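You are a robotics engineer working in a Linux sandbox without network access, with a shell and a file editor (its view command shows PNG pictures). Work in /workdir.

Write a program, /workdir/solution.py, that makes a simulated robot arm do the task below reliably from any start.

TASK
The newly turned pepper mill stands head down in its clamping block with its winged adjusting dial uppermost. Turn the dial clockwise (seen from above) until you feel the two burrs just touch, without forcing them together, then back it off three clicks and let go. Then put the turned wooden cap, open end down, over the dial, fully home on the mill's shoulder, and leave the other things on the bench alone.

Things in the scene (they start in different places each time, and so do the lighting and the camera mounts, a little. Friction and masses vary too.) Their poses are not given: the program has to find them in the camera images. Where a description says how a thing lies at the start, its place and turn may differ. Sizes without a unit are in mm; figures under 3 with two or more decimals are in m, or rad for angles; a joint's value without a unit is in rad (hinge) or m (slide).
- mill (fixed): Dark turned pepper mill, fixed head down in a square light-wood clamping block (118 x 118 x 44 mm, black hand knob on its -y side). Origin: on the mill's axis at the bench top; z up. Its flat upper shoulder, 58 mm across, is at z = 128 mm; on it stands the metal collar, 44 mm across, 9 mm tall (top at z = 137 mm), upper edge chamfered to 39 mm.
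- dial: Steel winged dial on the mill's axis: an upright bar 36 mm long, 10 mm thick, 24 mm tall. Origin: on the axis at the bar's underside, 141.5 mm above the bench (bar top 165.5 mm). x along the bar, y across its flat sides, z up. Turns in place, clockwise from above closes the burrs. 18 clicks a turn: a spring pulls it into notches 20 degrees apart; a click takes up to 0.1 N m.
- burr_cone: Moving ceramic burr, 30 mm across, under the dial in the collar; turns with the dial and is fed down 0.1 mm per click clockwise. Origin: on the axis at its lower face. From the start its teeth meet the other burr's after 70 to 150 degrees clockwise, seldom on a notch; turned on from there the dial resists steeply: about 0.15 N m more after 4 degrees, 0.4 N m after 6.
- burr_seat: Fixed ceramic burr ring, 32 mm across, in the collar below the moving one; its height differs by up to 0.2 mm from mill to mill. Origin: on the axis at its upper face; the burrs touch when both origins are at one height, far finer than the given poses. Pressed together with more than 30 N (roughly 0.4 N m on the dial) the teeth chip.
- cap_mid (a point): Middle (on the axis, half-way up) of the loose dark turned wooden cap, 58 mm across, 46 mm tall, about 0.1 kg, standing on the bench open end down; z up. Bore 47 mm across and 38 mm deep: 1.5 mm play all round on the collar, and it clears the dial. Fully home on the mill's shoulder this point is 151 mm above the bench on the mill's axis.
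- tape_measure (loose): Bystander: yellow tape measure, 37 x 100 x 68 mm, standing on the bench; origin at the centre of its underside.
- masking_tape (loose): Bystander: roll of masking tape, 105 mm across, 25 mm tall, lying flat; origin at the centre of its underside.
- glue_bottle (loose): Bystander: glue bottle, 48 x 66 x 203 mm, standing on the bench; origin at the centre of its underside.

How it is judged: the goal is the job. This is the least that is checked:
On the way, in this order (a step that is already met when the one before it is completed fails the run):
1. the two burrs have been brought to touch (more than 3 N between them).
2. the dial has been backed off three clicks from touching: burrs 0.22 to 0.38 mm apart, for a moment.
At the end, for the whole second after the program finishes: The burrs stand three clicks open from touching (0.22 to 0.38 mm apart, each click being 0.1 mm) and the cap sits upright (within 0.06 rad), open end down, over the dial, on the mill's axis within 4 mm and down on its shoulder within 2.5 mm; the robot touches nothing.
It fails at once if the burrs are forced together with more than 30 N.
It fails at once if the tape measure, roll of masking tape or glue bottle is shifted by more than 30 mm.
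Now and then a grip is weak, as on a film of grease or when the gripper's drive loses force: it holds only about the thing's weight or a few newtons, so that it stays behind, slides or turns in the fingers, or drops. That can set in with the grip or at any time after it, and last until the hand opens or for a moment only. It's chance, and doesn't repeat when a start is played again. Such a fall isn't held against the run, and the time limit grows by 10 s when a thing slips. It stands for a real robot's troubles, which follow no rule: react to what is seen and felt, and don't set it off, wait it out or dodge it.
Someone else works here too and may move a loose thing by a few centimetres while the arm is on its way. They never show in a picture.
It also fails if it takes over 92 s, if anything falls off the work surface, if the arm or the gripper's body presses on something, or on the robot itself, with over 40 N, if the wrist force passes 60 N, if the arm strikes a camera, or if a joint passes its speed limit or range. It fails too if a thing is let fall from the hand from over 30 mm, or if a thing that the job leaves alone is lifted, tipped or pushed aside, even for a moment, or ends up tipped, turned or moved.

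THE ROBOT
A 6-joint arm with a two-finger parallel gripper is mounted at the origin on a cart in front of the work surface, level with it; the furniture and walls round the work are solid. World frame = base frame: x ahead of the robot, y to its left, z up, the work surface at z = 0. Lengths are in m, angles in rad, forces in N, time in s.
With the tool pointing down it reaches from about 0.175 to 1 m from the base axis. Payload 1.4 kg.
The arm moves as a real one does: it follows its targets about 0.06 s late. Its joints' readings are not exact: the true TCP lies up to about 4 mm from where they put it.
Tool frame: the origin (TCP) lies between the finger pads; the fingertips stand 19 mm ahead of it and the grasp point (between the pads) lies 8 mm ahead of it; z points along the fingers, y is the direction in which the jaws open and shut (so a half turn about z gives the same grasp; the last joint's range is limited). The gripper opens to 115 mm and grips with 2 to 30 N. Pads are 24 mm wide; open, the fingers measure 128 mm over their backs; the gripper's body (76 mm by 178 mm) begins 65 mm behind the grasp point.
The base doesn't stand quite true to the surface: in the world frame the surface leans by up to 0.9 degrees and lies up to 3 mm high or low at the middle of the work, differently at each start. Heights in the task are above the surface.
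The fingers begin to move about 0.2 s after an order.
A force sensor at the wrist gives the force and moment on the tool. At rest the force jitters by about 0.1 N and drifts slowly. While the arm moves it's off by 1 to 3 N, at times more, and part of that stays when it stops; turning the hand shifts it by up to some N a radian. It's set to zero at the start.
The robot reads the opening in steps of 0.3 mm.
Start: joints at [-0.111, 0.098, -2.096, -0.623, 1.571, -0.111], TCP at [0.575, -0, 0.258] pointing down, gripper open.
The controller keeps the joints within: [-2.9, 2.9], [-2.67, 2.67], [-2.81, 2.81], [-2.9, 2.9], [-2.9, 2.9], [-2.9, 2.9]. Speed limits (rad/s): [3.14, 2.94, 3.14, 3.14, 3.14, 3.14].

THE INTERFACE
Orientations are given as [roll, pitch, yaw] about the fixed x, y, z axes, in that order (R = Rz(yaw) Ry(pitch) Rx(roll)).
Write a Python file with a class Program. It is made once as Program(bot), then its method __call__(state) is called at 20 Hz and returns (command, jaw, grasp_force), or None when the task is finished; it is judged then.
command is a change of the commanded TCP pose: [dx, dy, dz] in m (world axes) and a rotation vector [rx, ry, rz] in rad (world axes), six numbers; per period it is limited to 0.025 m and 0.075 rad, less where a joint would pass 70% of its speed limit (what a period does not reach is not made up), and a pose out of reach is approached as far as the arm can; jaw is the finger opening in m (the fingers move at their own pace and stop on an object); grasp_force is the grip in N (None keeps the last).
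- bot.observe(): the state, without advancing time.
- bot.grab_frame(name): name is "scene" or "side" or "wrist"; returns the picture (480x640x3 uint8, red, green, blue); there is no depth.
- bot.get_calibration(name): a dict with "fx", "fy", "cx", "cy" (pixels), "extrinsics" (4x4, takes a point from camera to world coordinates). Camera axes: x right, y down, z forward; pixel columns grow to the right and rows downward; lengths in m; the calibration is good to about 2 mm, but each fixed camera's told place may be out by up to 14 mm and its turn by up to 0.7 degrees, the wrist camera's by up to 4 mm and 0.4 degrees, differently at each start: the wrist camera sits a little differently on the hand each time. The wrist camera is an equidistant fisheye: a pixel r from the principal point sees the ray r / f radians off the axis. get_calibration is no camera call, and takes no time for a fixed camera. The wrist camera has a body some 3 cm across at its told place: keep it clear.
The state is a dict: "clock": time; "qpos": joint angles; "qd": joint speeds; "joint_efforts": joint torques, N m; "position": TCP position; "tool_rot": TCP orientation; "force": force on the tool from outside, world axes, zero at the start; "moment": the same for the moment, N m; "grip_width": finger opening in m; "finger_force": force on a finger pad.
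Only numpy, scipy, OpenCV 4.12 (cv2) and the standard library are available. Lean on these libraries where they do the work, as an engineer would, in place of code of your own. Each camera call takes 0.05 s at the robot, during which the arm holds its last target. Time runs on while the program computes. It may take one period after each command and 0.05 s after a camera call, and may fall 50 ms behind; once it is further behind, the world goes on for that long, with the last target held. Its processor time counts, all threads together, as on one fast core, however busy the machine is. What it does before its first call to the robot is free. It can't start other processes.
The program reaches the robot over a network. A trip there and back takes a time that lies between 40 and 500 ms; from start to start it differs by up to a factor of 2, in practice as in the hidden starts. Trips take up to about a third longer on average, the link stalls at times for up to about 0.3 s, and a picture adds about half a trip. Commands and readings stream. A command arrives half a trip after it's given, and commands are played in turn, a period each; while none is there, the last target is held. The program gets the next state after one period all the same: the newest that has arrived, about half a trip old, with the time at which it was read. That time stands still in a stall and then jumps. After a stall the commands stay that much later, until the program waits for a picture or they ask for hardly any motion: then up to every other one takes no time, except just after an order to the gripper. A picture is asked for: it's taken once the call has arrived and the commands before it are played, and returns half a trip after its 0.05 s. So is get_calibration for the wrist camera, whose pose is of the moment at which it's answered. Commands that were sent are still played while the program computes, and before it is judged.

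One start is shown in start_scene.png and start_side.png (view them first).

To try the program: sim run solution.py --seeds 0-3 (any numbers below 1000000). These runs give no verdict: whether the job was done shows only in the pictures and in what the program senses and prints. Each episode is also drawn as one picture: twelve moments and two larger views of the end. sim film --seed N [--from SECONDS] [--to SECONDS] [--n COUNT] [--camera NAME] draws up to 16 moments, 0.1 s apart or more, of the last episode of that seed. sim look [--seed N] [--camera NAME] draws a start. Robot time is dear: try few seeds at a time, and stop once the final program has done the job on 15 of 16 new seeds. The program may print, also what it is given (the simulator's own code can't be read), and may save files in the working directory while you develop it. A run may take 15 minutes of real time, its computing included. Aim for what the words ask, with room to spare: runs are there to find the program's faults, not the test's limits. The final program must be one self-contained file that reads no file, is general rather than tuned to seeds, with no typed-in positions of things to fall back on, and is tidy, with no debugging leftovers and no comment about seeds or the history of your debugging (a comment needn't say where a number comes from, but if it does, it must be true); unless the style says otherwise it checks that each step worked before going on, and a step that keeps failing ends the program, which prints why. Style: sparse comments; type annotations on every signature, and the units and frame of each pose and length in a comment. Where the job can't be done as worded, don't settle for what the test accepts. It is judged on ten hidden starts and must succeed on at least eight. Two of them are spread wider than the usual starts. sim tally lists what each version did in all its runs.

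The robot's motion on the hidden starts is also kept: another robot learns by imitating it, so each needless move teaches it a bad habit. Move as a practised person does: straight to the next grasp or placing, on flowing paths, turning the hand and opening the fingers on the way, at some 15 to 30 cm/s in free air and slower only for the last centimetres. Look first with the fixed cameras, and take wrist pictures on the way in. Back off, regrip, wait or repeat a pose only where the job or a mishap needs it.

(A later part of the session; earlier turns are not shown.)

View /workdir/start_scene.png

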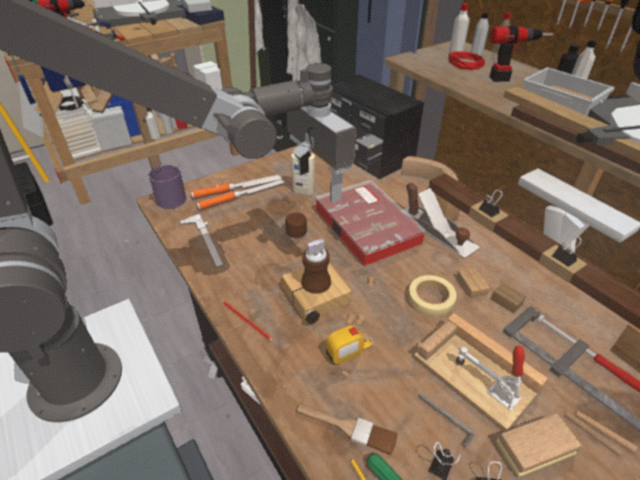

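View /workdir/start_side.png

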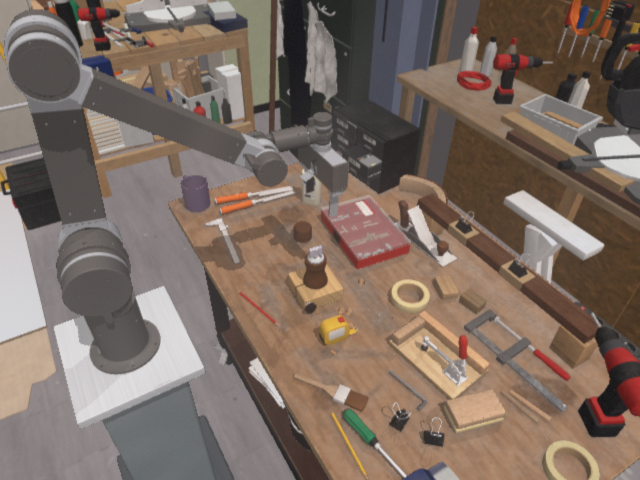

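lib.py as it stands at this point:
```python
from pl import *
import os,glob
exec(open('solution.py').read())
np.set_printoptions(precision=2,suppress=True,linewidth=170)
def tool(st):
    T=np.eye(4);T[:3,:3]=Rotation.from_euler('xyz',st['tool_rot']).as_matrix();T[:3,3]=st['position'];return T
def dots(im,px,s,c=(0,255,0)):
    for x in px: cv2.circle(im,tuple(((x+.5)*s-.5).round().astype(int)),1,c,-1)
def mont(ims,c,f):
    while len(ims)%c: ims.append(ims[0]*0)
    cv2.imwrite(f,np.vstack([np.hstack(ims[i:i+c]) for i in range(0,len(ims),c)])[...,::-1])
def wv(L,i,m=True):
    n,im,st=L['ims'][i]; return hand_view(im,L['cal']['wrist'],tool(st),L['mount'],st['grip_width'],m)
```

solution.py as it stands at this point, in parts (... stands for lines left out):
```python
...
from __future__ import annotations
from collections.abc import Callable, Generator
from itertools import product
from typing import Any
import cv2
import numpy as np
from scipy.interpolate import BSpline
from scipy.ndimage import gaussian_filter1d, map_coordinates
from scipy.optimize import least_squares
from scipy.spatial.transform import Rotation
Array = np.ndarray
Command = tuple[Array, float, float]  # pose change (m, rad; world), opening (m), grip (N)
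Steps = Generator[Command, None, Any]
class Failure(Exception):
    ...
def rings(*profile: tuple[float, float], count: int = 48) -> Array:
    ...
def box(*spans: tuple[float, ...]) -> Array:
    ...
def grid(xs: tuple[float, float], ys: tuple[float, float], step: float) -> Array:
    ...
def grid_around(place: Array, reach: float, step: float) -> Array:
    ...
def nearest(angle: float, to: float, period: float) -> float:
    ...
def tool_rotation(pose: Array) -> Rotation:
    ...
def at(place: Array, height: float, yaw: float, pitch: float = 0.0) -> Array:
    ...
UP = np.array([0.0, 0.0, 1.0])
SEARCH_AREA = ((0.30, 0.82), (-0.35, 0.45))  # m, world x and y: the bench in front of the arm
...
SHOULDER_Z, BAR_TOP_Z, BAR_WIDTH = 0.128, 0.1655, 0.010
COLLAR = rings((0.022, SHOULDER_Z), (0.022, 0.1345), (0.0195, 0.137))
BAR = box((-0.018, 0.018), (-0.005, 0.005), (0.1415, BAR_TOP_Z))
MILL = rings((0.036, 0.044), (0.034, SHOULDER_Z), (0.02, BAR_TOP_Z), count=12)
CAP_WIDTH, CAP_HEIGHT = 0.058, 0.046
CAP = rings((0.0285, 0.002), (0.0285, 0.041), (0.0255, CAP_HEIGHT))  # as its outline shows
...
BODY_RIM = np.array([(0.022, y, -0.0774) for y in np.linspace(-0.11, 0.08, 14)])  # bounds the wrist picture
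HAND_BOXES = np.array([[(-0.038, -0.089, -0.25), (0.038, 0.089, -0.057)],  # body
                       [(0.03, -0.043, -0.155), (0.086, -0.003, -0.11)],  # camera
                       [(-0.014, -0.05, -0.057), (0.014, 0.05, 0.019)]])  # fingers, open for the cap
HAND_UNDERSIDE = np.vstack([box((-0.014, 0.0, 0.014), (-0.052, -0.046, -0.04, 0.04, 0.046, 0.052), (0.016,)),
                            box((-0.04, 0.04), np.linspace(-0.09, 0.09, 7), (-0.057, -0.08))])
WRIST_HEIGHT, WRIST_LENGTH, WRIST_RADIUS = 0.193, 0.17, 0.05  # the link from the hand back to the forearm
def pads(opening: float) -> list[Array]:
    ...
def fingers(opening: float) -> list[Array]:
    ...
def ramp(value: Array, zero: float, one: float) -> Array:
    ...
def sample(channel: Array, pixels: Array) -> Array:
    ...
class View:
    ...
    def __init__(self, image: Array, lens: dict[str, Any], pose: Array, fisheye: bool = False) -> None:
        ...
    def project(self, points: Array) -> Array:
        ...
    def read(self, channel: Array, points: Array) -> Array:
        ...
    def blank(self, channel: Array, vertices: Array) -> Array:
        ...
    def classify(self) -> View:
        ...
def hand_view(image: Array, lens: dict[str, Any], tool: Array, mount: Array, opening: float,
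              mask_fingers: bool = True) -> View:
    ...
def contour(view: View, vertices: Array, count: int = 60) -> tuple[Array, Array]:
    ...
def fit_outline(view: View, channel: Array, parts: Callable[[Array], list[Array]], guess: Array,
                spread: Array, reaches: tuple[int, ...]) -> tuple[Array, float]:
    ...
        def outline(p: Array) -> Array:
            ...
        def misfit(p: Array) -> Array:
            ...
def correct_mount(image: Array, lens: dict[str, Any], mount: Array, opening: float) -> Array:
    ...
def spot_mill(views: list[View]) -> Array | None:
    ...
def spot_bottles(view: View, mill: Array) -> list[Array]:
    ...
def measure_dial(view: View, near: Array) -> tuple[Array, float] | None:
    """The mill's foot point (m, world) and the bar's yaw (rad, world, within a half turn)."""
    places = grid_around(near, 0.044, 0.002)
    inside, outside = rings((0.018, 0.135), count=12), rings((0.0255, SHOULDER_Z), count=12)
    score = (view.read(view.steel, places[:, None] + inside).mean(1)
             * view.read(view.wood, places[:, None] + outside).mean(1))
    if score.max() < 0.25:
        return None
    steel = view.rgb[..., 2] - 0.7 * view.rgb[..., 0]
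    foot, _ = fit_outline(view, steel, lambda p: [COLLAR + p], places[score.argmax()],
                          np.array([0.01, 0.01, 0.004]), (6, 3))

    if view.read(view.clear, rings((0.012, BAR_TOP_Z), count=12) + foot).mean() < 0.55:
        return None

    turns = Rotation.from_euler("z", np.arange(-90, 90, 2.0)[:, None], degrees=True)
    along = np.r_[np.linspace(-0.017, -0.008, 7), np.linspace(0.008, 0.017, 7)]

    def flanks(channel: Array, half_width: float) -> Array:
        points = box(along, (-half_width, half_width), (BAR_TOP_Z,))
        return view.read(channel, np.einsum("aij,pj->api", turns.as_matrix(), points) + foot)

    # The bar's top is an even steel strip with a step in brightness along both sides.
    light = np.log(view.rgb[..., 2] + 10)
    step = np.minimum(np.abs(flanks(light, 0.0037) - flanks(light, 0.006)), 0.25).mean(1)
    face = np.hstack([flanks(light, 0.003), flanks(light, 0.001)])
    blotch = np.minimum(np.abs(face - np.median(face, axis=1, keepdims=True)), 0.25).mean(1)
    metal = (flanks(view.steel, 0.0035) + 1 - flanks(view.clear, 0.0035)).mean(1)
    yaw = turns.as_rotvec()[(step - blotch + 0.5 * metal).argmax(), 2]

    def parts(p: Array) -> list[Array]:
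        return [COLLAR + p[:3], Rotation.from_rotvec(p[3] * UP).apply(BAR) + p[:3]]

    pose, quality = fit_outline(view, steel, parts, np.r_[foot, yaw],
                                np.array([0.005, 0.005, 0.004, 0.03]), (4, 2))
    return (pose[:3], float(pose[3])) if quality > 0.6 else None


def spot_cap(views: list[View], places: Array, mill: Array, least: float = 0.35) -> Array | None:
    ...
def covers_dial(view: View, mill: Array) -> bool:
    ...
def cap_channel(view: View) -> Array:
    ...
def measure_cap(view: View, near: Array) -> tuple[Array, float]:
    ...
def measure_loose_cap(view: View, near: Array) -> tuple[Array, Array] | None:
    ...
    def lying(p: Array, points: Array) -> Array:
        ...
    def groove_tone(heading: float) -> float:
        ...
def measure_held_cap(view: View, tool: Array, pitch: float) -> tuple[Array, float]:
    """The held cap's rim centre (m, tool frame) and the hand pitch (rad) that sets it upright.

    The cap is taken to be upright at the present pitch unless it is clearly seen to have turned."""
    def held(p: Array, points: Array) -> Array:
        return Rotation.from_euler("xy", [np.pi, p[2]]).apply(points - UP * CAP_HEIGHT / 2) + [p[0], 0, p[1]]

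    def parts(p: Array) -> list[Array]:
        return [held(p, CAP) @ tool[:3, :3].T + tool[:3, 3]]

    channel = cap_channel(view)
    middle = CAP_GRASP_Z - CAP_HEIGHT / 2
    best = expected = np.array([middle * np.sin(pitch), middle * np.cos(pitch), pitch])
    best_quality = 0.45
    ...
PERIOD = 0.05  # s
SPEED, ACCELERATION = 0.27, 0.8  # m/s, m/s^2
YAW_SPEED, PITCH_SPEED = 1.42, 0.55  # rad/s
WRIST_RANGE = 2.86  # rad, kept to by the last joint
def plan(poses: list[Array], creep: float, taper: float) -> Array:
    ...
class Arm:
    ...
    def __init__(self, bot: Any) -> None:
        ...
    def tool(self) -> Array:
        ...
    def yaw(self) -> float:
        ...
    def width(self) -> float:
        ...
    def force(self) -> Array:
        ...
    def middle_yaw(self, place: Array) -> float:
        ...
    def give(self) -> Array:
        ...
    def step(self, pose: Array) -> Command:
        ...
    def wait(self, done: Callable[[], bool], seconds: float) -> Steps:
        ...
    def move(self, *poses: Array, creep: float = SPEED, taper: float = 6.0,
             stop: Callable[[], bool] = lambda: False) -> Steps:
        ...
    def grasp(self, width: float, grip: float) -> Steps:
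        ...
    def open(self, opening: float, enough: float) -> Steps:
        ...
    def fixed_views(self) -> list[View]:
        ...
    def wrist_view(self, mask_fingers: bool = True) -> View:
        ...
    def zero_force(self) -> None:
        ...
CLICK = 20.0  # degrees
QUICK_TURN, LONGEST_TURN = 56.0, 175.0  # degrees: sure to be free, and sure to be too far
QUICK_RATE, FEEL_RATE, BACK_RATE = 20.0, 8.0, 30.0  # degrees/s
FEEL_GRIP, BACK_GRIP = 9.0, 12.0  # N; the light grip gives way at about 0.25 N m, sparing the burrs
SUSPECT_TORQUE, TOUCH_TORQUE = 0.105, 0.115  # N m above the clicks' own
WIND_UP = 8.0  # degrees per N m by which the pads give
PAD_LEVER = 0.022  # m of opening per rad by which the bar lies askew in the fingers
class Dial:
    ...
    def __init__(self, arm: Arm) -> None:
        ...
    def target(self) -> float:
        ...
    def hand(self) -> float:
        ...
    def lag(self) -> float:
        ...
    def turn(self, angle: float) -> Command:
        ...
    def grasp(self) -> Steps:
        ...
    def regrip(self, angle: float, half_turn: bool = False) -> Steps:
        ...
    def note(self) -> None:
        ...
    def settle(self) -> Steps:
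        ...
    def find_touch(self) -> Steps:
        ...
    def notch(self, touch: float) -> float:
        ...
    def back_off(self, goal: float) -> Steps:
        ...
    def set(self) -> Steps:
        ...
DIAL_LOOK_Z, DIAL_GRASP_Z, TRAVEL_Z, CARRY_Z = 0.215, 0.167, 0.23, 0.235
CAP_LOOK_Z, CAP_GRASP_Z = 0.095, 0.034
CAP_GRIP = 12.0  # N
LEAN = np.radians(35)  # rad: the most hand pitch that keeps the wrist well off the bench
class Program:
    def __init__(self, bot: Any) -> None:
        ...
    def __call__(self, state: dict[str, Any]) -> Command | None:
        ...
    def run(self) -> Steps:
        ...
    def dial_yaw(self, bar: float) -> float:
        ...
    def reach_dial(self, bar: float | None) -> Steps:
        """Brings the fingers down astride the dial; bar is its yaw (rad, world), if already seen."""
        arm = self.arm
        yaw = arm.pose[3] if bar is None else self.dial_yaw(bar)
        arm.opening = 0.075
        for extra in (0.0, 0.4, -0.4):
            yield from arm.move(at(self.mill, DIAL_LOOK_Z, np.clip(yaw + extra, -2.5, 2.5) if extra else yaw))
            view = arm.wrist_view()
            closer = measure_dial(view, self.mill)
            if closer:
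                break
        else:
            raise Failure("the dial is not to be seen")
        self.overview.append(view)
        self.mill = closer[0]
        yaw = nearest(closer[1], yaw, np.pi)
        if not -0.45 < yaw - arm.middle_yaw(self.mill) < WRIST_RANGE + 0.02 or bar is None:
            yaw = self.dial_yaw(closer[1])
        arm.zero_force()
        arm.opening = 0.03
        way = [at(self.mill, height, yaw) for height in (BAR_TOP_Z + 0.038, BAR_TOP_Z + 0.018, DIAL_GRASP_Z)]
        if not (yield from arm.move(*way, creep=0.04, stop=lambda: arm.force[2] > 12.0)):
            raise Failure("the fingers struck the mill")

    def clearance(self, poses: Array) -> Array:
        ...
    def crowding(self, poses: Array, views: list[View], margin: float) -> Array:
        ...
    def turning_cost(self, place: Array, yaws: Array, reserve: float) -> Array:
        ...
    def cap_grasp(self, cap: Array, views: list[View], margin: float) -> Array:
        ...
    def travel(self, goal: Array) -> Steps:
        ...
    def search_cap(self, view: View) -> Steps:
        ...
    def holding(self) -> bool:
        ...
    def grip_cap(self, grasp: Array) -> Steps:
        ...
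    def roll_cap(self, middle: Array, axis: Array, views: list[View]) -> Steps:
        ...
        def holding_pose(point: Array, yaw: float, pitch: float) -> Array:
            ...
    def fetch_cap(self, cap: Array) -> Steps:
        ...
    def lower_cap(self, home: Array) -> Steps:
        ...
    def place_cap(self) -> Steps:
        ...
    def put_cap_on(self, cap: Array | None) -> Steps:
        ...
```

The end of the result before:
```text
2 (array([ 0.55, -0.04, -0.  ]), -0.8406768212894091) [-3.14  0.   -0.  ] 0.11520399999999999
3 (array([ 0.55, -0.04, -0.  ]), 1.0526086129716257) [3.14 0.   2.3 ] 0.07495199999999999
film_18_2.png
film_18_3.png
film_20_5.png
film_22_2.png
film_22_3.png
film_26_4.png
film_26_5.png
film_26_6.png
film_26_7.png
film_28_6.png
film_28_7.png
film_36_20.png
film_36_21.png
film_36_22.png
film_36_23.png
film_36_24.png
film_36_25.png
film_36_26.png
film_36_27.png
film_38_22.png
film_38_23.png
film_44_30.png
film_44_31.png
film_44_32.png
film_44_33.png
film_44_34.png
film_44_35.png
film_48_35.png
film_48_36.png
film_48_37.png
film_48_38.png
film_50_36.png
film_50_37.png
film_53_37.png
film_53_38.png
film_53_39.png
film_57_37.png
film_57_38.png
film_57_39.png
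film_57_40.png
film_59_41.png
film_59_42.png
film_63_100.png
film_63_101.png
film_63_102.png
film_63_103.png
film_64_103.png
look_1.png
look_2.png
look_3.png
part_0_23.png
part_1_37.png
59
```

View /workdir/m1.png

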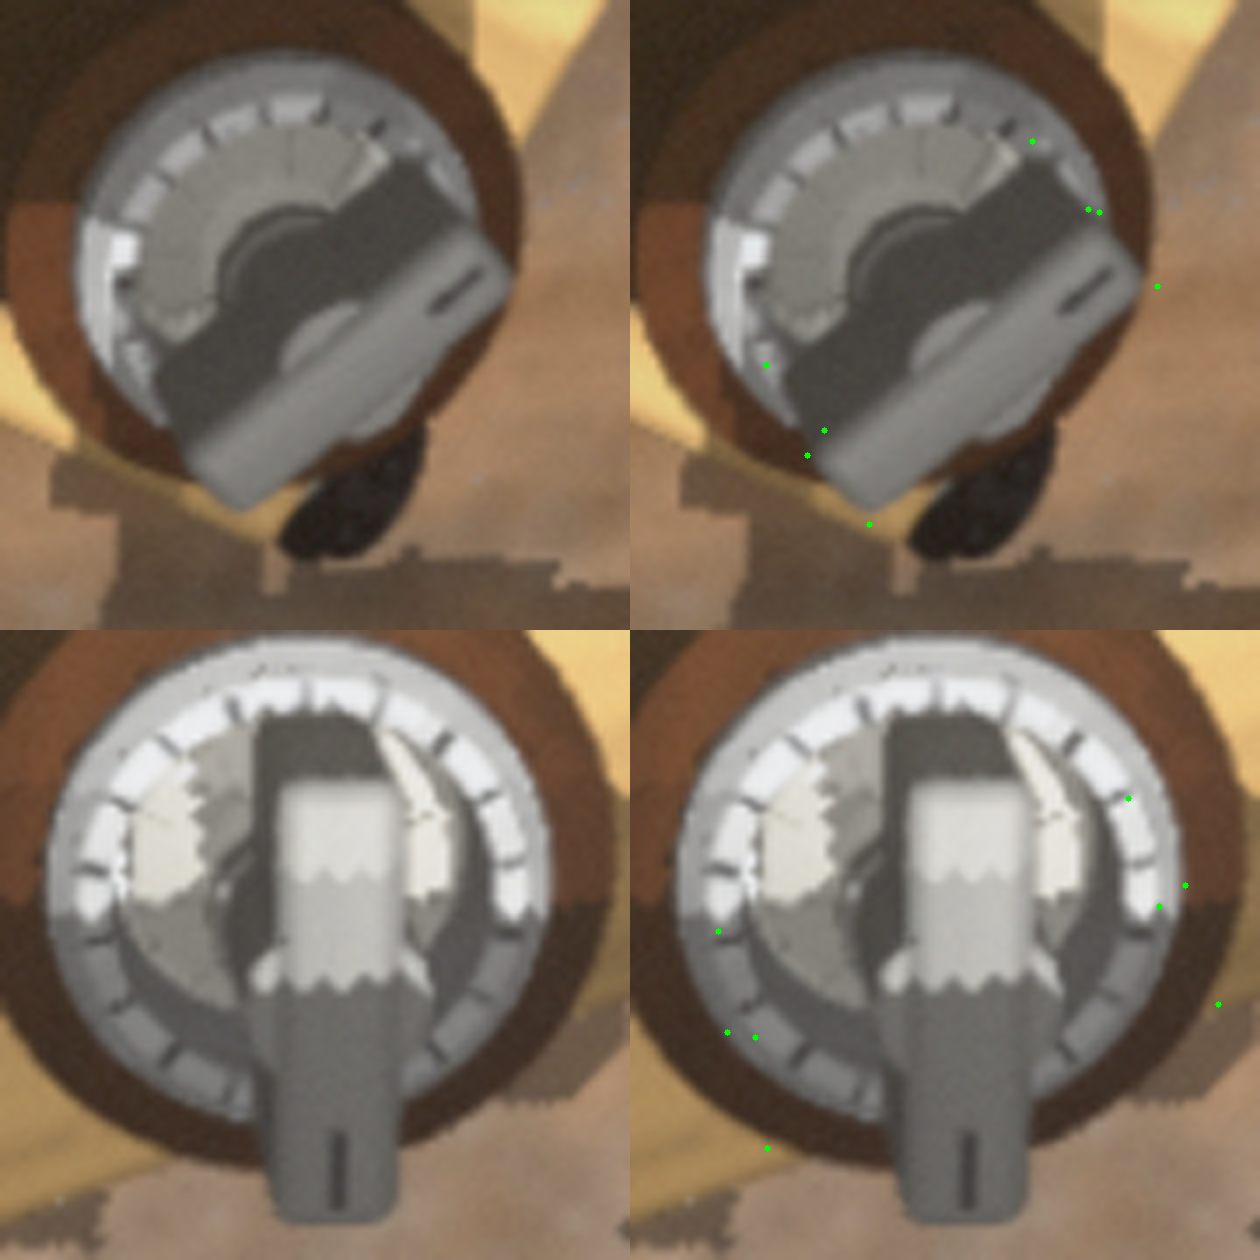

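```bash
cd /workdir && ls data | head -70 | tr '\n' ' '; cat > ds.py <<'E'
from lib import *
D=[];seenk=set()
for f in sorted(glob.glob('data/run_*.pkl')):
    try:
        L=pickle.load(open(f,'rb'))
        if 'mount' not in L: continue
        w=[i for i,x in enumerate(L['ims']) if x[0]=='wrist'][:2]
        st=[s for s in L['st'] if s[2]==0]
        if st: pos=st[0][1][:3]-UP*.167; yaw=st[0][1][3]
        else: pos=np.array([0.5545,-0.0391,-0.0024]); yaw=-0.8406
        for k,i in enumerate(w):
            key=(k,)+tuple(pos.round(2)[:2])+(round(L['ims'][i][2]['tool_rot'][2],1),)
            if key in seenk: continue
            seenk.add(key)
            D.append(dict(f=f,k=k,im=L['ims'][i][1],st=L['ims'][i][2],lens=L['cal']['wrist'],mount=L['mount'],pos=pos,yaw=yaw))
    except Exception as e: print(f,e)
pickle.dump(D,open('ds.pkl','wb'));print(len(D))
E
python3 ds.py
```

View /workdir/pics/film_36_22.png

```text
run_217205262.pkl run_217205284.pkl run_217283666.pkl run_217283668.pkl run_217335232.pkl run_217335269.pkl run_217714129.pkl run_217714166.pkl run_217714167.pkl run_217714168.pkl run_217792297.pkl run_217792343.pkl run_217888987.pkl run_217889011.pkl run_217889108.pkl run_217889313.pkl run_217920570.pkl run_217920866.pkl run_217926820.pkl run_217939347.pkl run_218151542.pkl run_218151584.pkl run_218191720.pkl run_218191724.pkl run_218191740.pkl run_218191863.pkl run_218224552.pkl run_218228094.pkl run_218386519.pkl run_218387061.pkl run_218387147.pkl run_218387314.pkl run_218585990.pkl run_218701823.pkl run_218701838.pkl run_218702585.pkl run_218819405.pkl run_218819439.pkl run_218819465.pkl run_218820207.pkl run_218928893.pkl run_218928982.pkl run_219068408.pkl start_0_6291.pkl start_10_92947.pkl start_11_61164.pkl start_12_59138.pkl start_13_14956.pkl start_14_41775.pkl start_15_32552.pkl start_1_38641.pkl start_2_19121.pkl start_3_24569.pkl start_4_52778.pkl start_5_82925.pkl start_6_99599.pkl start_7_41789.pkl start_8_54710.pkl start_9_57866.pkl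 55
```

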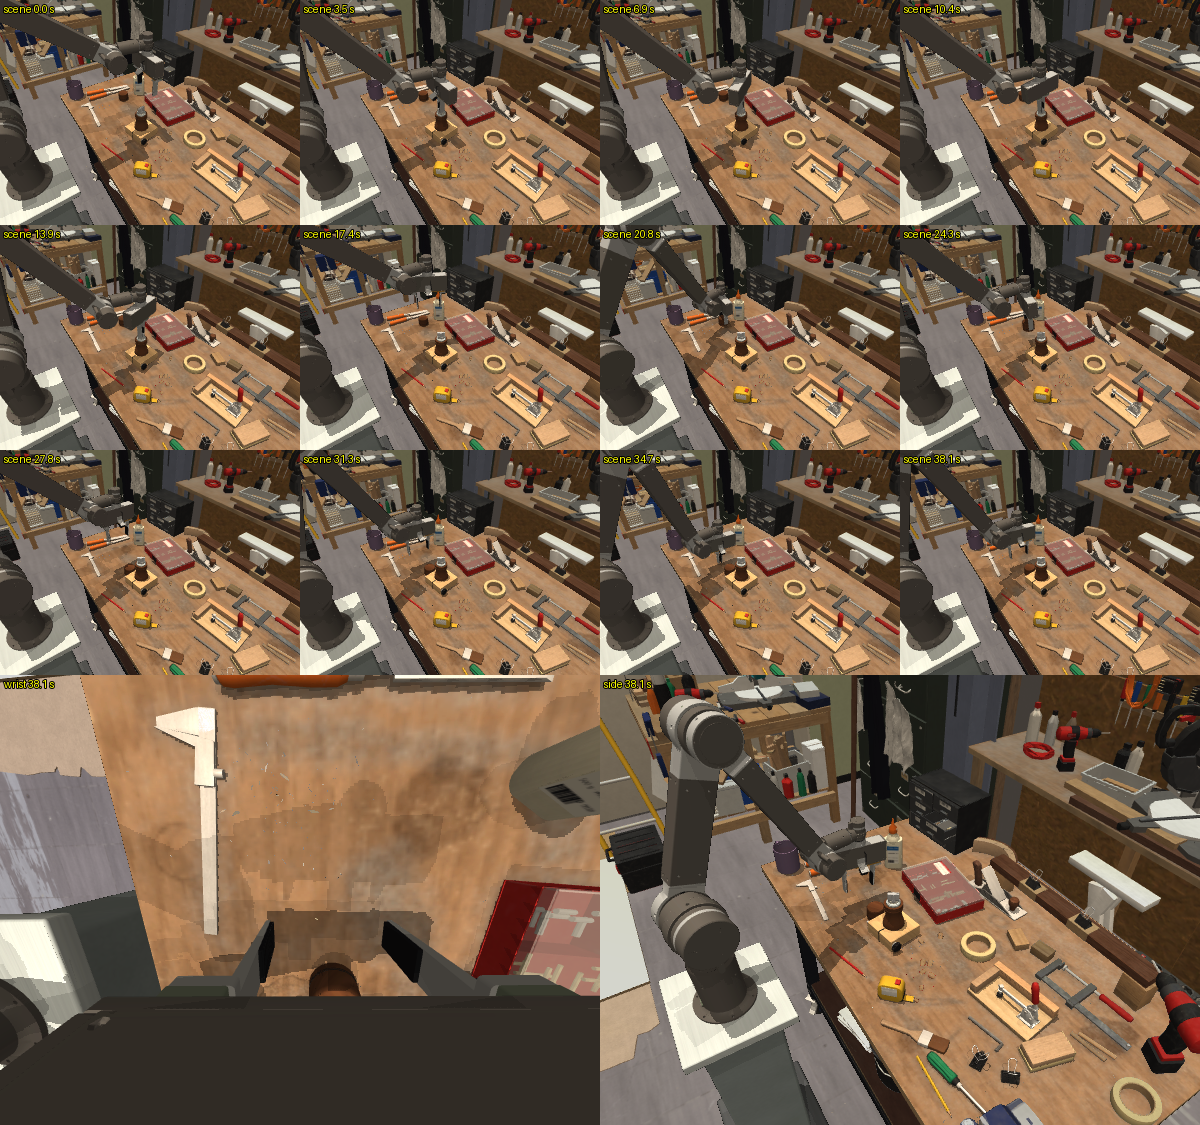

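View /workdir/pics/film_36_23.png

```bash
cd /workdir && sed -n 90,232p all.txt | grep -E "^seed|peaks|done|giving" | cut -c1-220
```

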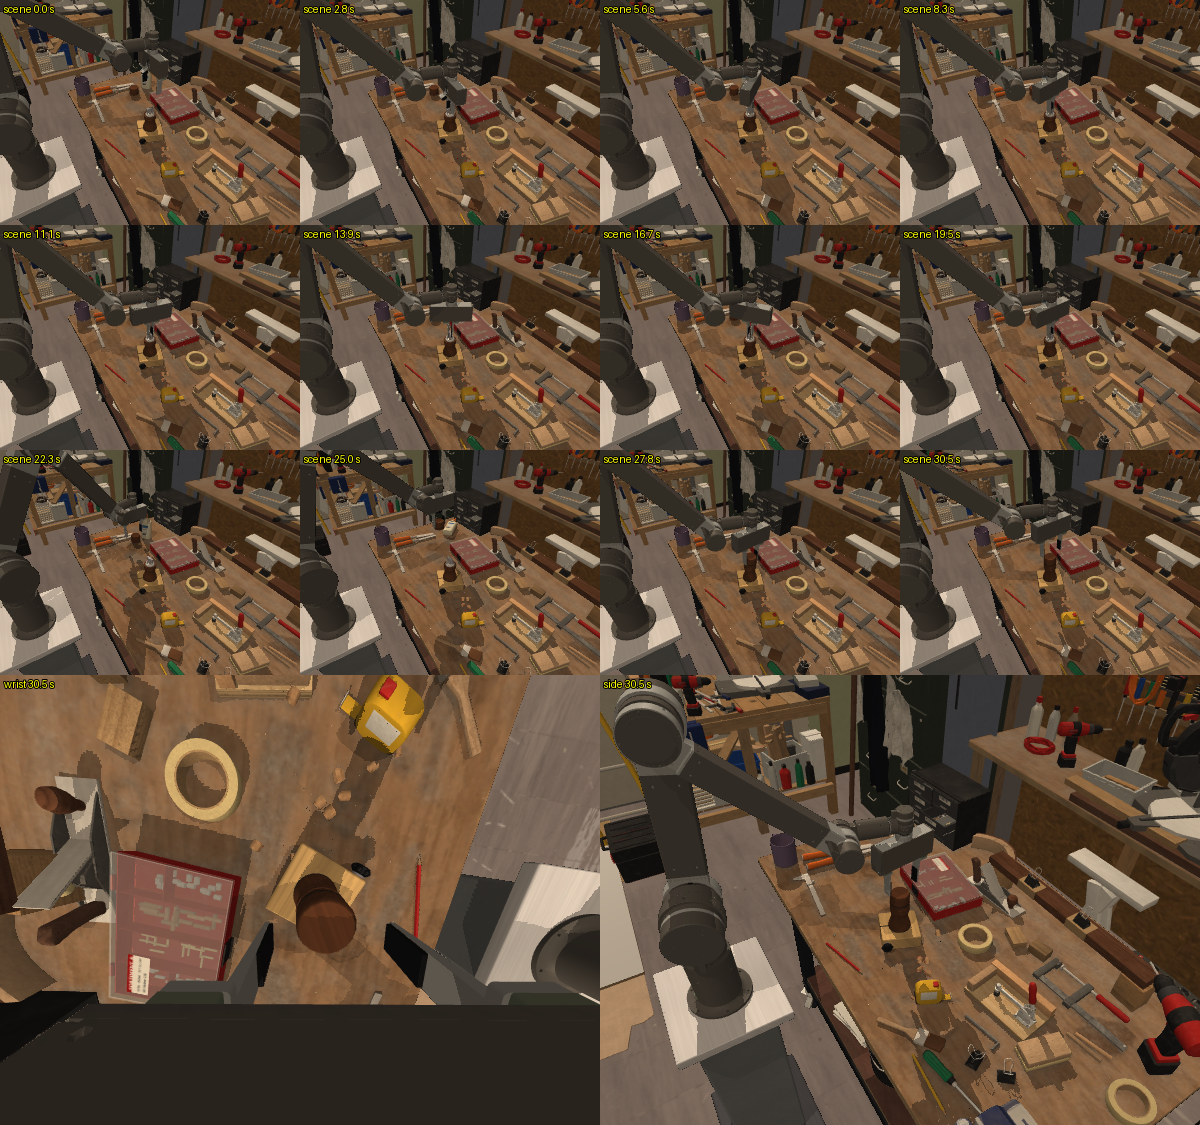

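```text
    done: dial set and cap home
seed 21: ran (27.81 s, 0.13 s of it while the program computed)
  peaks (forces smoothed over 0.04 s; joint_speed as a share of its limit): {'wrist_N': 23.09, 'joint_speed': 0.44}
    done: dial set and cap home
seed 22: ran (38.14 s, 0.24 s of it while the program computed)
  peaks (forces smoothed over 0.04 s; joint_speed as a share of its limit): {'wrist_N': 11.8, 'joint_speed': 0.51}
    giving up: the cap could not be put on
seed 23: ran (30.52 s, 0.18 s of it while the program computed)
  peaks (forces smoothed over 0.04 s; joint_speed as a share of its limit): {'wrist_N': 18.78, 'joint_speed': 0.2}; upsets: ['cap was moved 27 mm at 21.2 s']
    done: dial set and cap home
seed 24: ran (24.97 s, 0.13 s of it while the program computed)
  peaks (forces smoothed over 0.04 s; joint_speed as a share of its limit): {'wrist_N': 23.51, 'joint_speed': 0.34}; upsets: ['cap was moved 35 mm at 15.7 s']
    done: dial set and cap home
seed 25: ran (24.21 s, 0.11 s of it while the program computed)
  peaks (forces smoothed over 0.04 s; joint_speed as a share of its limit): {'wrist_N': 23.28, 'joint_speed': 0.29}
    done: dial set and cap home
seed 26: ran (27.92 s, 0.12 s of it while the program computed)
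  peaks (forces smoothed over 0.04 s; joint_speed as a share of its limit): {'wrist_N': 16.2, 'joint_speed': 0.48}
    done: dial set and cap home
seed 27: ran (27.3 s, 0.12 s of it while the program computed)
  peaks (forces smoothed over 0.04 s; joint_speed as a share of its limit): {'wrist_N': 24.21, 'joint_speed': 0.46}; upsets: ['cap was moved 32 mm at 17.3 s']
    done: dial set and cap home
```

```bash
cd /workdir && cat > t2.py <<'E'
from lib import *
D=pickle.load(open('ds.pkl','rb'))
out=[]
for d in D:
    view=hand_view(d['im'],d['lens'],tool(d['st']),d['mount'],d['st']['grip_width'])
    near=d['pos']
    places = grid_around(near, 0.044, 0.002)
    inside, outside = rings((0.018, 0.135), count=12), rings((0.0255, SHOULDER_Z), count=12)
    score = (view.read(view.steel, places[:, None] + inside).mean(1)* view.read(view.wood, places[:, None] + outside).mean(1))
    if score.max()<.25: print('nocollar',d['f'],d['k']);continue
    steel = view.rgb[..., 2] - 0.7 * view.rgb[..., 0]
    foot, _ = fit_outline(view, steel, lambda p: [COLLAR + p], places[score.argmax()],np.array([0.01, 0.01, 0.004]), (6, 3))
    vis=view.read(view.clear, rings((0.012, BAR_TOP_Z), count=12) + foot).mean()
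    if vis<.55: print('hidden',d['f'],d['k']);continue
    out.append((d,view,foot,vis))
ang=np.arange(-90,90,2.0)
turns = Rotation.from_euler("z", ang[:, None], degrees=True)
def terms(view,foot):
    along = np.r_[np.linspace(-0.017, -0.008, 7), np.linspace(0.008, 0.017, 7)]
    def flanks(channel, hw,along=along):
        points = box(along, (-hw, hw), (BAR_TOP_Z,))
        return view.read(channel, np.einsum("aij,pj->api", turns.as_matrix(), points) + foot)
    light = np.log(view.rgb[..., 2] + 10)
    step = np.minimum(np.abs(flanks(light, 0.0037) - flanks(light, 0.006)), 0.25).mean(1)
    face = np.hstack([flanks(light, 0.003), flanks(light, 0.001)])
    blotch = np.minimum(np.abs(face - np.median(face, axis=1, keepdims=True)), 0.25).mean(1)
    metal = (flanks(view.steel, 0.0035) + 1 - flanks(view.clear, 0.0035)).mean(1)
    f=flanks(light,0.003).reshape(len(ang),-1,2)
    across=np.minimum(np.abs(f[...,0]-f[...,1]),.25).mean(1)
    lengthwise=np.minimum(np.abs(np.diff(f.reshape(len(ang),2,7,2),axis=2)),.1).mean((1,2,3))
    # silhouette
    level=grid_around(foot+UP*BAR_TOP_Z,0.022,0.001); level=level[np.linalg.norm((level-foot)[:,:2],axis=1)<0.021]
    free=view.blank(view.clear,COLLAR+foot)
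    w=view.read(free,level)*(2*view.read(view.steel,level)-1)
    px=view.project(level); sil=[]
    for t in turns:
        hull=cv2.convexHull(view.project(t.apply(BAR)+foot).astype(np.float32))
        sil.append(sum(wi for wi,p in zip(w,px) if wi and cv2.pointPolygonTest(hull,tuple(p),False)>0)/360)
    return dict(step=step,blotch=blotch,metal=metal,across=across,lw=lengthwise,sil=np.array(sil))
T=[(d,terms(v,f),vis) for d,v,f,vis in out]
pickle.dump([( {k:d[k] for k in('f','k','yaw')},t,vis) for d,t,vis in T],open('terms.pkl','wb'))
E
python3 t2.py; cat > t3.py <<'E'
import pickle,numpy as np
T=pickle.load(open('terms.pkl','rb'));ang=np.arange(-90,90,2.0)
def ev(name,fn):
    m=[];e=[]
    for d,t,vis in T:
        s=fn(**t);err=(ang-np.degrees(d['yaw'])+90)%180-90
        m.append(s[abs(err)<6].max()-s[abs(err)>15].max());e.append(err[s.argmax()])
    m=np.array(m);e=np.array(e);print(name,'margins',np.sort(m)[:6].round(3),'med',np.median(m).round(3),'err',np.sort(abs(e))[-4:].round(1),[T[i][0]['k'] for i in np.argsort(m)[:4]])
ev('old',lambda step,blotch,metal,**k:step-blotch+.5*metal)
ev('step',lambda step,**k:step)
ev('sil',lambda sil,**k:sil)
ev('a',lambda step,across,metal,**k:step-across+.5*metal)
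ev('al',lambda step,across,lw,metal,**k:step-across-2*lw+.5*metal)
for w in(.5,1,2):
  ev('a+sil%g'%w,lambda step,across,sil,**k:step-across+w*sil)
  ev('al+sil%g'%w,lambda step,across,lw,sil,**k:step-across-2*lw+w*sil)
  ev('s+sil%g'%w,lambda step,across,lw,sil,**k:step+w*sil)
E
python3 t3.py
```

```text
nocollar data/run_217283668.pkl 0
nocollar data/run_217714129.pkl 0
hidden data/run_217714166.pkl 0
hidden data/run_217920570.pkl 0
nocollar data/run_217920866.pkl 0
nocollar data/run_218191724.pkl 0
hidden data/run_218191740.pkl 0
hidden data/run_218191863.pkl 0
hidden data/run_218387061.pkl 0
hidden data/run_218387314.pkl 0
hidden data/run_218702585.pkl 0
nocollar data/run_218928982.pkl 0
old margins [-0.002  0.015  0.042  0.058  0.088  0.131] med 0.171 err [ 2.6  4.6  5.5 71.8] [1, 0, 0, 1]
step margins [-0.032 -0.022 -0.015 -0.013 -0.008 -0.007] med 0.019 err [77.4 78.4 89.  89. ] [1, 1, 1, 0]
sil margins [0.045 0.048 0.078 0.083 0.099 0.101] med 0.142 err [6.4 6.6 6.6 8. ] [0, 0, 1, 1]
a margins [0.055 0.06  0.132 0.154 0.182 0.196] med 0.253 err [2.6 2.6 3.5 4.6] [0, 1, 0, 1]
al margins [0.115 0.123 0.125 0.232 0.241 0.252] med 0.327 err [2.6 2.6 3.5 4.6] [1, 0, 0, 1]
a+sil0.5 margins [0.063 0.07  0.138 0.204 0.213 0.219] med 0.277 err [2.6 3.4 3.6 4.6] [0, 1, 1, 0]
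al+sil0.5 margins [0.121 0.144 0.188 0.202 0.272 0.274] med 0.348 err [2.6 2.6 3.4 4.6] [1, 0, 0, 1]
s+sil0.5 margins [0.083 0.088 0.106 0.106 0.108 0.109] med 0.147 err [4.3 4.4 4.6 6.6] [0, 1, 0, 1]
a+sil1 margins [0.124 0.135 0.214 0.268 0.284 0.298] med 0.359 err [2.6 2.6 3.4 4.6] [0, 1, 1, 0]
al+sil1 margins [0.186 0.206 0.278 0.325 0.335 0.344] med 0.426 err [2.6 2.6 3.4 4.6] [1, 0, 1, 0]
s+sil1 margins [0.146 0.155 0.16  0.162 0.165 0.167] med 0.214 err [4.4 4.6 6.  6.6] [0, 1, 1, 0]
a+sil2 margins [0.247 0.266 0.321 0.358 0.367 0.37 ] med 0.492 err [2.6 2.6 3.4 6.6] [0, 1, 0, 0]
al+sil2 margins [0.317 0.33  0.362 0.429 0.43  0.441] med 0.549 err [2.6 2.6 3.4 6.6] [1, 0, 0, 0]
s+sil2 margins [0.223 0.231 0.257 0.263 0.269 0.27 ] med 0.347 err [4.4 4.6 6.  6.6] [0, 0, 1, 1]
```

```bash
cd /workdir && python3 - <<'E'
old_a=open('solution.py').read()
a=old_a.index("    # The bar's top is an even steel strip")
b=old_a.index("    def parts(p: Array) -> list[Array]:\n        return [COLLAR + p[:3]")
new='''    # The bar's top is alike from side to side, even where a shadow crosses it, has a step in brightness
    # along both sides, and shows as steel wherever it juts out past the collar.
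    light = np.log(view.rgb[..., 2] + 10)
    step = np.minimum(np.abs(flanks(light, 0.0037) - flanks(light, 0.006)), 0.25).mean(1)
    face = flanks(light, 0.003)
    uneven = np.minimum(np.abs(face[:, ::2] - face[:, 1::2]), 0.25).mean(1)
    jutting = view.blank(view.clear, COLLAR + foot) * (2 * view.steel - 1)
    jut = np.hstack([flanks(jutting, 0.0037), flanks(jutting, 0.0012)]).mean(1)
    yaw = turns.as_rotvec()[(step - uneven + jut).argmax(), 2]

'''
r_old='''            closer = measure_dial(view, self.mill)
            if closer:
                break
        else:
            raise Failure("the dial is not to be seen")
'''
r_new='''            closer = measure_dial(view, self.mill)
            if closer and (bar is None or abs(nearest(closer[1], bar, np.pi) - bar) < 0.2):
                break
            bar = closer[1] if closer else bar
        else:
            raise Failure("the dial is not clearly seen")
'''
for f in('solution.py','solution_dbg.py'):
    s=open(f).read()
    s=s.replace(old_a[a:b],new); assert r_old in s; s=s.replace(r_old,r_new); open(f,'w').write(s)
s=open('t2.py').read()
s=s.replace("    return dict(step","    jt=view.blank(view.clear,COLLAR+foot)*(2*view.steel-1);jut=np.hstack([flanks(jt,.0037),flanks(jt,.0012)]).mean(1)\n    return dict(jut=jut,step")
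open('t2.py','w').write(s)
E
python3 t2.py >/dev/null; cat >> t3.py <<'E'
ev('jut',lambda jut,**k:jut)
for w in(.5,1,2): ev('jut%g'%w,lambda step,across,jut,**k:step-across+w*jut)
E
python3 t3.py | tail -4; cat > t4.py <<'E'
from lib import *
D=pickle.load(open('ds.pkl','rb'));E=[]
for d in D:
    view=hand_view(d['im'],d['lens'],tool(d['st']),d['mount'],d['st']['grip_width'])
    r=measure_dial(view,d['pos'])
    if r is None: print('none',d['k'],end='; ');continue
    E.append((d['k'],np.degrees(nearest(r[1],d['yaw'],np.pi)-d['yaw']),*(r[0]-d['pos'])*1e3))
E=np.array(E);print()
for k in(0,1): print(k,(E[:,0]==k).sum(),np.abs(E[E[:,0]==k,1:]).max(0))
E
python3 t4.py
```

```text
jut margins [0.039 0.08  0.099 0.123 0.15  0.156] med 0.241 err [3.8 4.6 4.6 5.9] [0, 0, 0, 0]
jut0.5 margins [0.042 0.112 0.168 0.242 0.245 0.255] med 0.328 err [2.6 3.5 3.6 4.6] [0, 1, 1, 0]
jut1 margins [0.081 0.235 0.284 0.289 0.315 0.326] med 0.449 err [2.6 3.5 3.6 4.6] [0, 1, 0, 1]
jut2 margins [0.159 0.32  0.425 0.437 0.48  0.5  ] med 0.682 err [2.6 2.6 3.5 3.6] [0, 0, 0, 0]
none 0; none 0; none 0; none 0; none 0; none 0; none 0; none 0; none 0; none 0; none 0; none 0; 
0 15 [5.01 1.99 1.08 2.89]
1 28 [3.27 0.12 0.05 1.06]
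```

```bash
cd /workdir && sed -i 's/(step - uneven + jut)/(step - uneven + 1.5 * jut)/' solution.py solution_dbg.py && python3 t4.py | tail -2 && sim run solution.py --seeds 103-107; sim tally | tail -3
```

```text
0 15 [5.01 1.99 1.08 2.89]
1 28 [3.27 0.12 0.05 1.06]
seed 103: ran (26.07 s, 0.13 s of it while the program computed)
  peaks (forces smoothed over 0.04 s; joint_speed as a share of its limit): {'wrist_N': 32.28, 'joint_speed': 0.46}; upsets: ['cap was moved 18 mm at 3.5 s']
  printed:
    burrs touch at 98.2 degrees; backing off 56.9 to the notch at 41.2
    done: dial set and cap home
seed 104: ran (25.42 s, 0.14 s of it while the program computed)
  peaks (forces smoothed over 0.04 s; joint_speed as a share of its limit): {'wrist_N': 24.01, 'joint_speed': 0.27}
  printed:
    burrs touch at 99.4 degrees; backing off 59.4 to the notch at 40.0
    done: dial set and cap home
seed 105: ran (28.25 s, 0.13 s of it while the program computed)
  peaks (forces smoothed over 0.04 s; joint_speed as a share of its limit): {'wrist_N': 21.99, 'joint_speed': 0.4}; upsets: ['cap was moved 29 mm at 19.7 s']
  printed:
    burrs touch at 119.5 degrees; backing off 59.0 to the notch at 60.5
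    done: dial set and cap home
seed 106: ran (28.61 s, 0.14 s of it while the program computed)
  peaks (forces smoothed over 0.04 s; joint_speed as a share of its limit): {'wrist_N': 22.28, 'joint_speed': 0.28}
  printed:
    burrs touch at 118.9 degrees; backing off 59.4 to the notch at 59.5
    done: dial set and cap home
seed 107: ran (28.26 s, 0.12 s of it while the program computed)
  peaks (forces smoothed over 0.04 s; joint_speed as a share of its limit): {'wrist_N': 27.4, 'joint_speed': 0.24}
  printed:
    burrs touch at 125.6 degrees; backing off 64.9 to the notch at 60.8
    done: dial set and cap home
seed 103 drawn, picture: /workdir/pics/film_69_103.png
seed 104 drawn, picture: /workdir/pics/film_69_104.png
seed 105 drawn, picture: /workdir/pics/film_69_105.png
seed 106 drawn, picture: /workdir/pics/film_69_106.png
seed 107 drawn, picture: /workdir/pics/film_69_107.png
5 run
version 14, solution.py: 4 runs, on seeds 100-103; peak wrist force 60 N, highest fall 0 mm, largest shift of a thing to be left alone 1 mm
version 15, dev.py: 1 runs, on seeds 103; peak wrist force 60 N, highest fall 0 mm, largest shift of a thing to be left alone 0 mm
version 16, solution.py as it stands: 5 runs, on seeds 103-107; peak wrist force 32 N, highest fall 0 mm, largest shift of a thing to be left alone 1 mm
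```

```bash
cd /workdir && sim run solution.py --seeds 108-113; sim tally | tail -1
```

```text
seed 108: ran (29.23 s, 0.13 s of it while the program computed)
  peaks (forces smoothed over 0.04 s; joint_speed as a share of its limit): {'wrist_N': 34.65, 'joint_speed': 0.25}; upsets: ['cap was moved 27 mm at 3.2 s']
  printed:
    burrs touch at 132.4 degrees; backing off 52.9 to the notch at 79.5
    done: dial set and cap home
seed 109: ran (24.47 s, 0.14 s of it while the program computed)
  peaks (forces smoothed over 0.04 s; joint_speed as a share of its limit): {'wrist_N': 28.81, 'joint_speed': 0.23}
  printed:
    burrs touch at 93.0 degrees; backing off 55.8 to the notch at 37.2
    done: dial set and cap home
seed 110: ran (26.57 s, 0.14 s of it while the program computed)
  peaks (forces smoothed over 0.04 s; joint_speed as a share of its limit): {'wrist_N': 30.47, 'joint_speed': 0.46}
  printed:
    burrs touch at 99.7 degrees; backing off 62.4 to the notch at 37.2
    done: dial set and cap home
seed 111: ran (27.57 s, 0.14 s of it while the program computed)
  peaks (forces smoothed over 0.04 s; joint_speed as a share of its limit): {'wrist_N': 32.2, 'joint_speed': 0.26}
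  printed:
    burrs touch at 116.4 degrees; backing off 57.9 to the notch at 58.5
    done: dial set and cap home
seed 112: ran (27.25 s, 0.12 s of it while the program computed)
  peaks (forces smoothed over 0.04 s; joint_speed as a share of its limit): {'wrist_N': 23.17, 'joint_speed': 0.28}
  printed:
    burrs touch at 122.7 degrees; backing off 63.0 to the notch at 59.8
    done: dial set and cap home
seed 113: ran (25.97 s, 0.13 s of it while the program computed)
  peaks (forces smoothed over 0.04 s; joint_speed as a share of its limit): {'wrist_N': 21.45, 'joint_speed': 0.29}
  printed:
    burrs touch at 104.7 degrees; backing off 65.9 to the notch at 38.8
    done: dial set and cap home
seed 108 drawn, picture: /workdir/pics/film_75_108.png
seed 109 drawn, picture: /workdir/pics/film_75_109.png
seed 110 drawn, picture: /workdir/pics/film_75_110.png
seed 111 drawn, picture: /workdir/pics/film_75_111.png
seed 112 drawn, picture: /workdir/pics/film_75_112.png
seed 113 drawn, picture: /workdir/pics/film_75_113.png
6 run
version 16, solution.py as it stands: 11 runs, on seeds 103-113; peak wrist force 35 N, highest fall 0 mm, largest shift of a thing to be left alone 1 mm
```

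```bash
cd /workdir && sim run solution.py --seeds 114-119; sim tally | tail -1
```

```text
seed 114: ran (28.65 s, 0.12 s of it while the program computed)
  peaks (forces smoothed over 0.04 s; joint_speed as a share of its limit): {'wrist_N': 22.57, 'joint_speed': 0.25}
  printed:
    burrs touch at 118.3 degrees; backing off 59.8 to the notch at 58.5
    done: dial set and cap home
seed 115: ran (28.57 s, 0.14 s of it while the program computed)
  peaks (forces smoothed over 0.04 s; joint_speed as a share of its limit): {'wrist_N': 27.77, 'joint_speed': 0.37}
  printed:
    burrs touch at 117.4 degrees; backing off 57.9 to the notch at 59.5
    done: dial set and cap home
seed 116: ran (24.64 s, 0.14 s of it while the program computed)
  peaks (forces smoothed over 0.04 s; joint_speed as a share of its limit): {'wrist_N': 22.26, 'joint_speed': 0.25}
  printed:
    burrs touch at 104.3 degrees; backing off 65.8 to the notch at 38.5
    done: dial set and cap home
seed 117: ran (24.26 s, 0.13 s of it while the program computed)
  peaks (forces smoothed over 0.04 s; joint_speed as a share of its limit): {'wrist_N': 23.92, 'joint_speed': 0.21}; upsets: ['cap was moved 29 mm at 14.8 s']
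  printed:
    burrs touch at 78.5 degrees; backing off 56.5 to the notch at 22.0
    done: dial set and cap home
seed 118: ran (27.82 s, 0.12 s of it while the program computed)
  peaks (forces smoothed over 0.04 s; joint_speed as a share of its limit): {'wrist_N': 28.68, 'joint_speed': 0.47}; upsets: ['cap was moved 15 mm at 18.6 s']
  printed:
    burrs touch at 100.0 degrees; backing off 62.0 to the notch at 38.0
    done: dial set and cap home
seed 119: ran (24.73 s, 0.12 s of it while the program computed)
  peaks (forces smoothed over 0.04 s; joint_speed as a share of its limit): {'wrist_N': 24.16, 'joint_speed': 0.34}; upsets: ['cap was moved 27 mm at 16.1 s']
  printed:
    burrs touch at 94.3 degrees; backing off 55.5 to the notch at 38.8
    done: dial set and cap home
seed 114 drawn, picture: /workdir/pics/film_81_114.png
seed 115 drawn, picture: /workdir/pics/film_81_115.png
seed 116 drawn, picture: /workdir/pics/film_81_116.png
seed 117 drawn, picture: /workdir/pics/film_81_117.png
seed 118 drawn, picture: /workdir/pics/film_81_118.png
seed 119 drawn, picture: /workdir/pics/film_81_119.png
6 run
version 16, solution.py as it stands: 17 runs, on seeds 103-119; peak wrist force 35 N, highest fall 0 mm, largest shift of a thing to be left alone 1 mm
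```

```bash
cd /workdir && python3 - <<'E'
import cv2,glob,numpy as np
T=[]
for s in range(104,120):
    im=cv2.imread(glob.glob(f'pics/film_*_{s}.png')[0])[675:,600:]
    c=cv2.resize(im[110:370,150:450],None,fx=1.4,fy=1.4,interpolation=cv2.INTER_CUBIC);cv2.putText(c,str(s),(4,20),0,.7,(0,255,255),2);T.append(c)
cv2.imwrite('m1.png',np.vstack([np.hstack(T[i:i+4]) for i in range(0,16,4)]))
E
grep -nE "DBG|seed|open\(['\"]" solution.py; awk 'length>120' solution.py | wc -l; sim tally | tail -1
```

View /workdir/m1.png

```text
0
version 16, solution.py as it stands: 17 runs, on seeds 103-119; peak wrist force 35 N, highest fall 0 mm, largest shift of a thing to be left alone 1 mm
```

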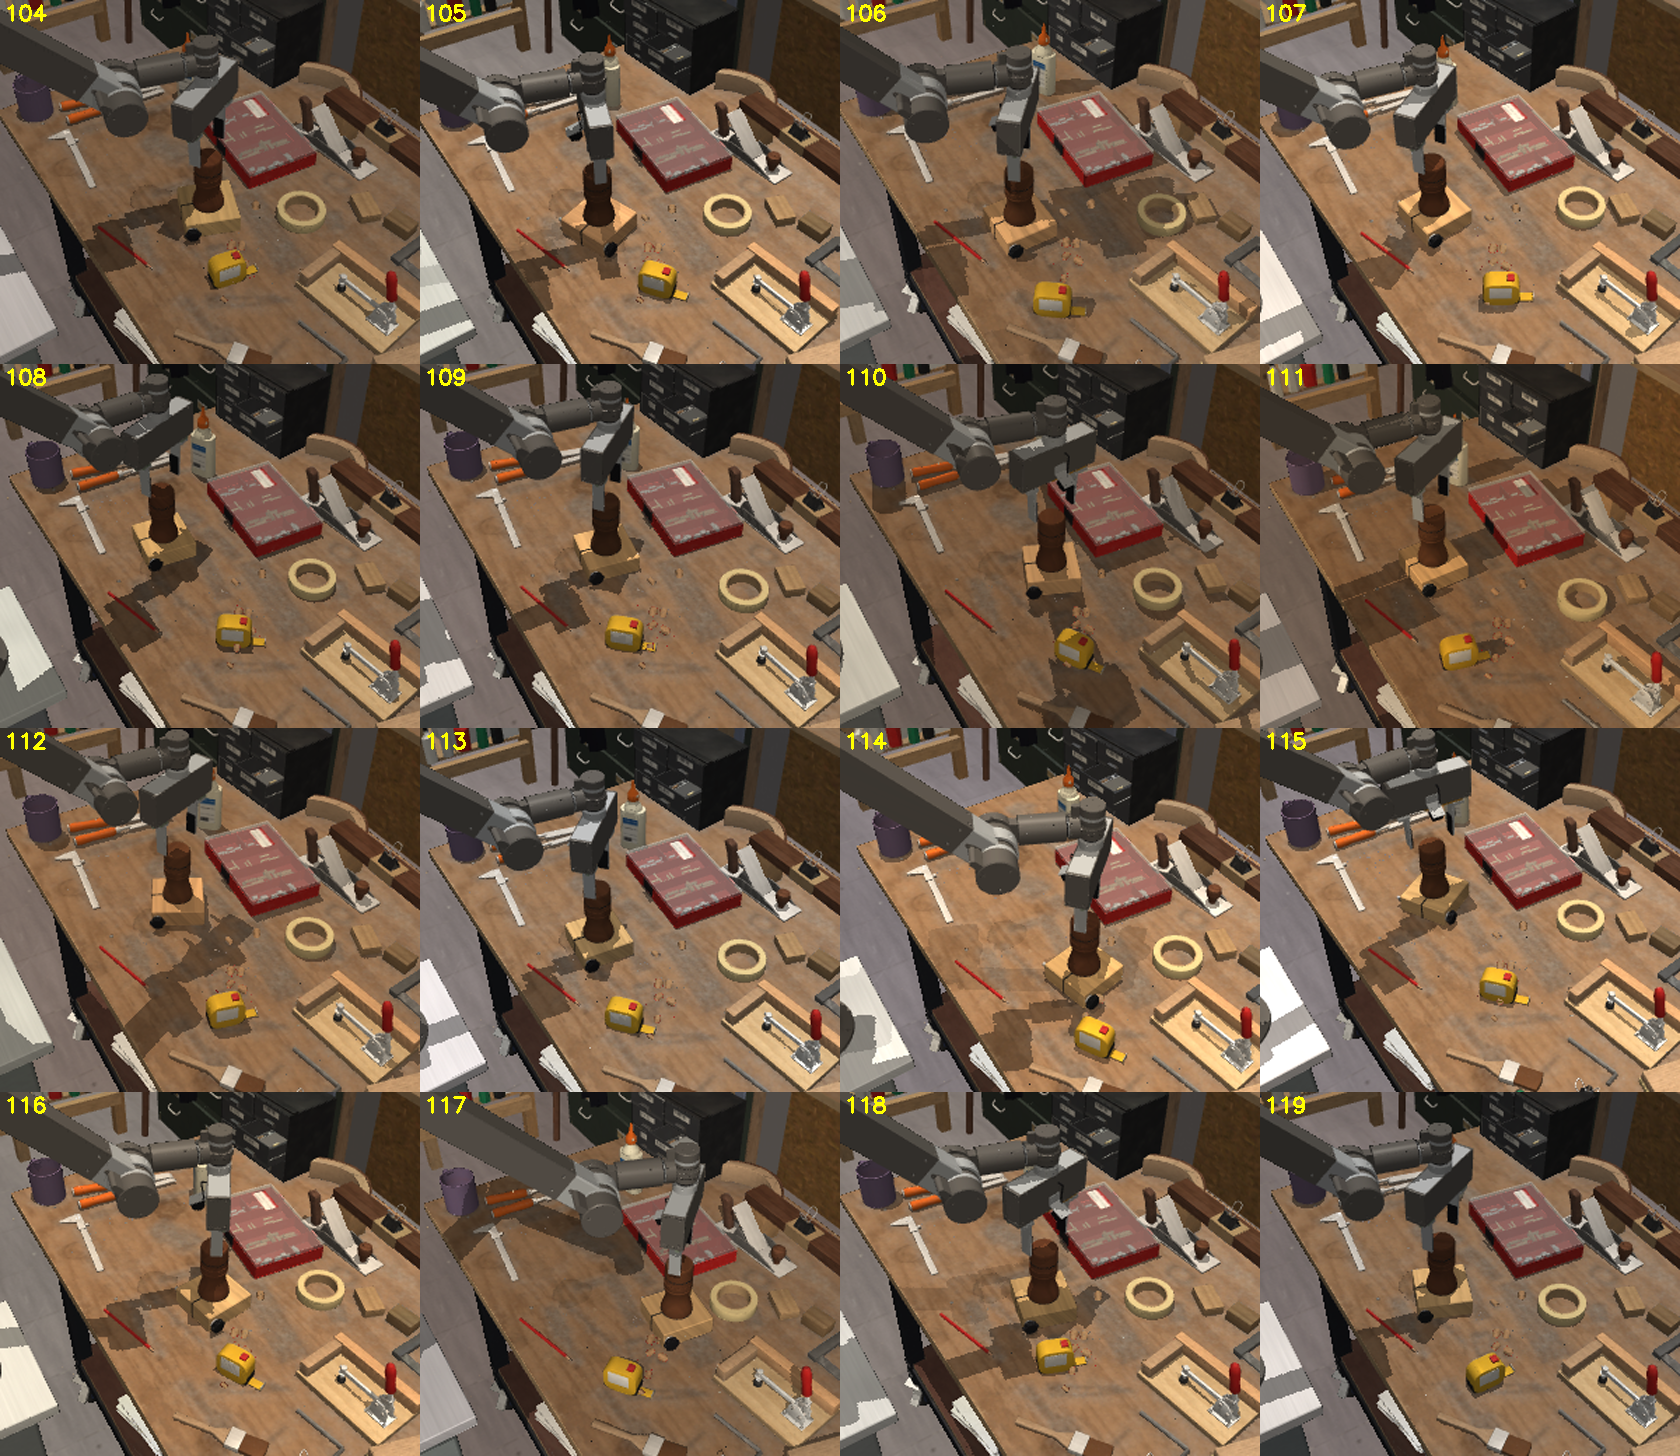

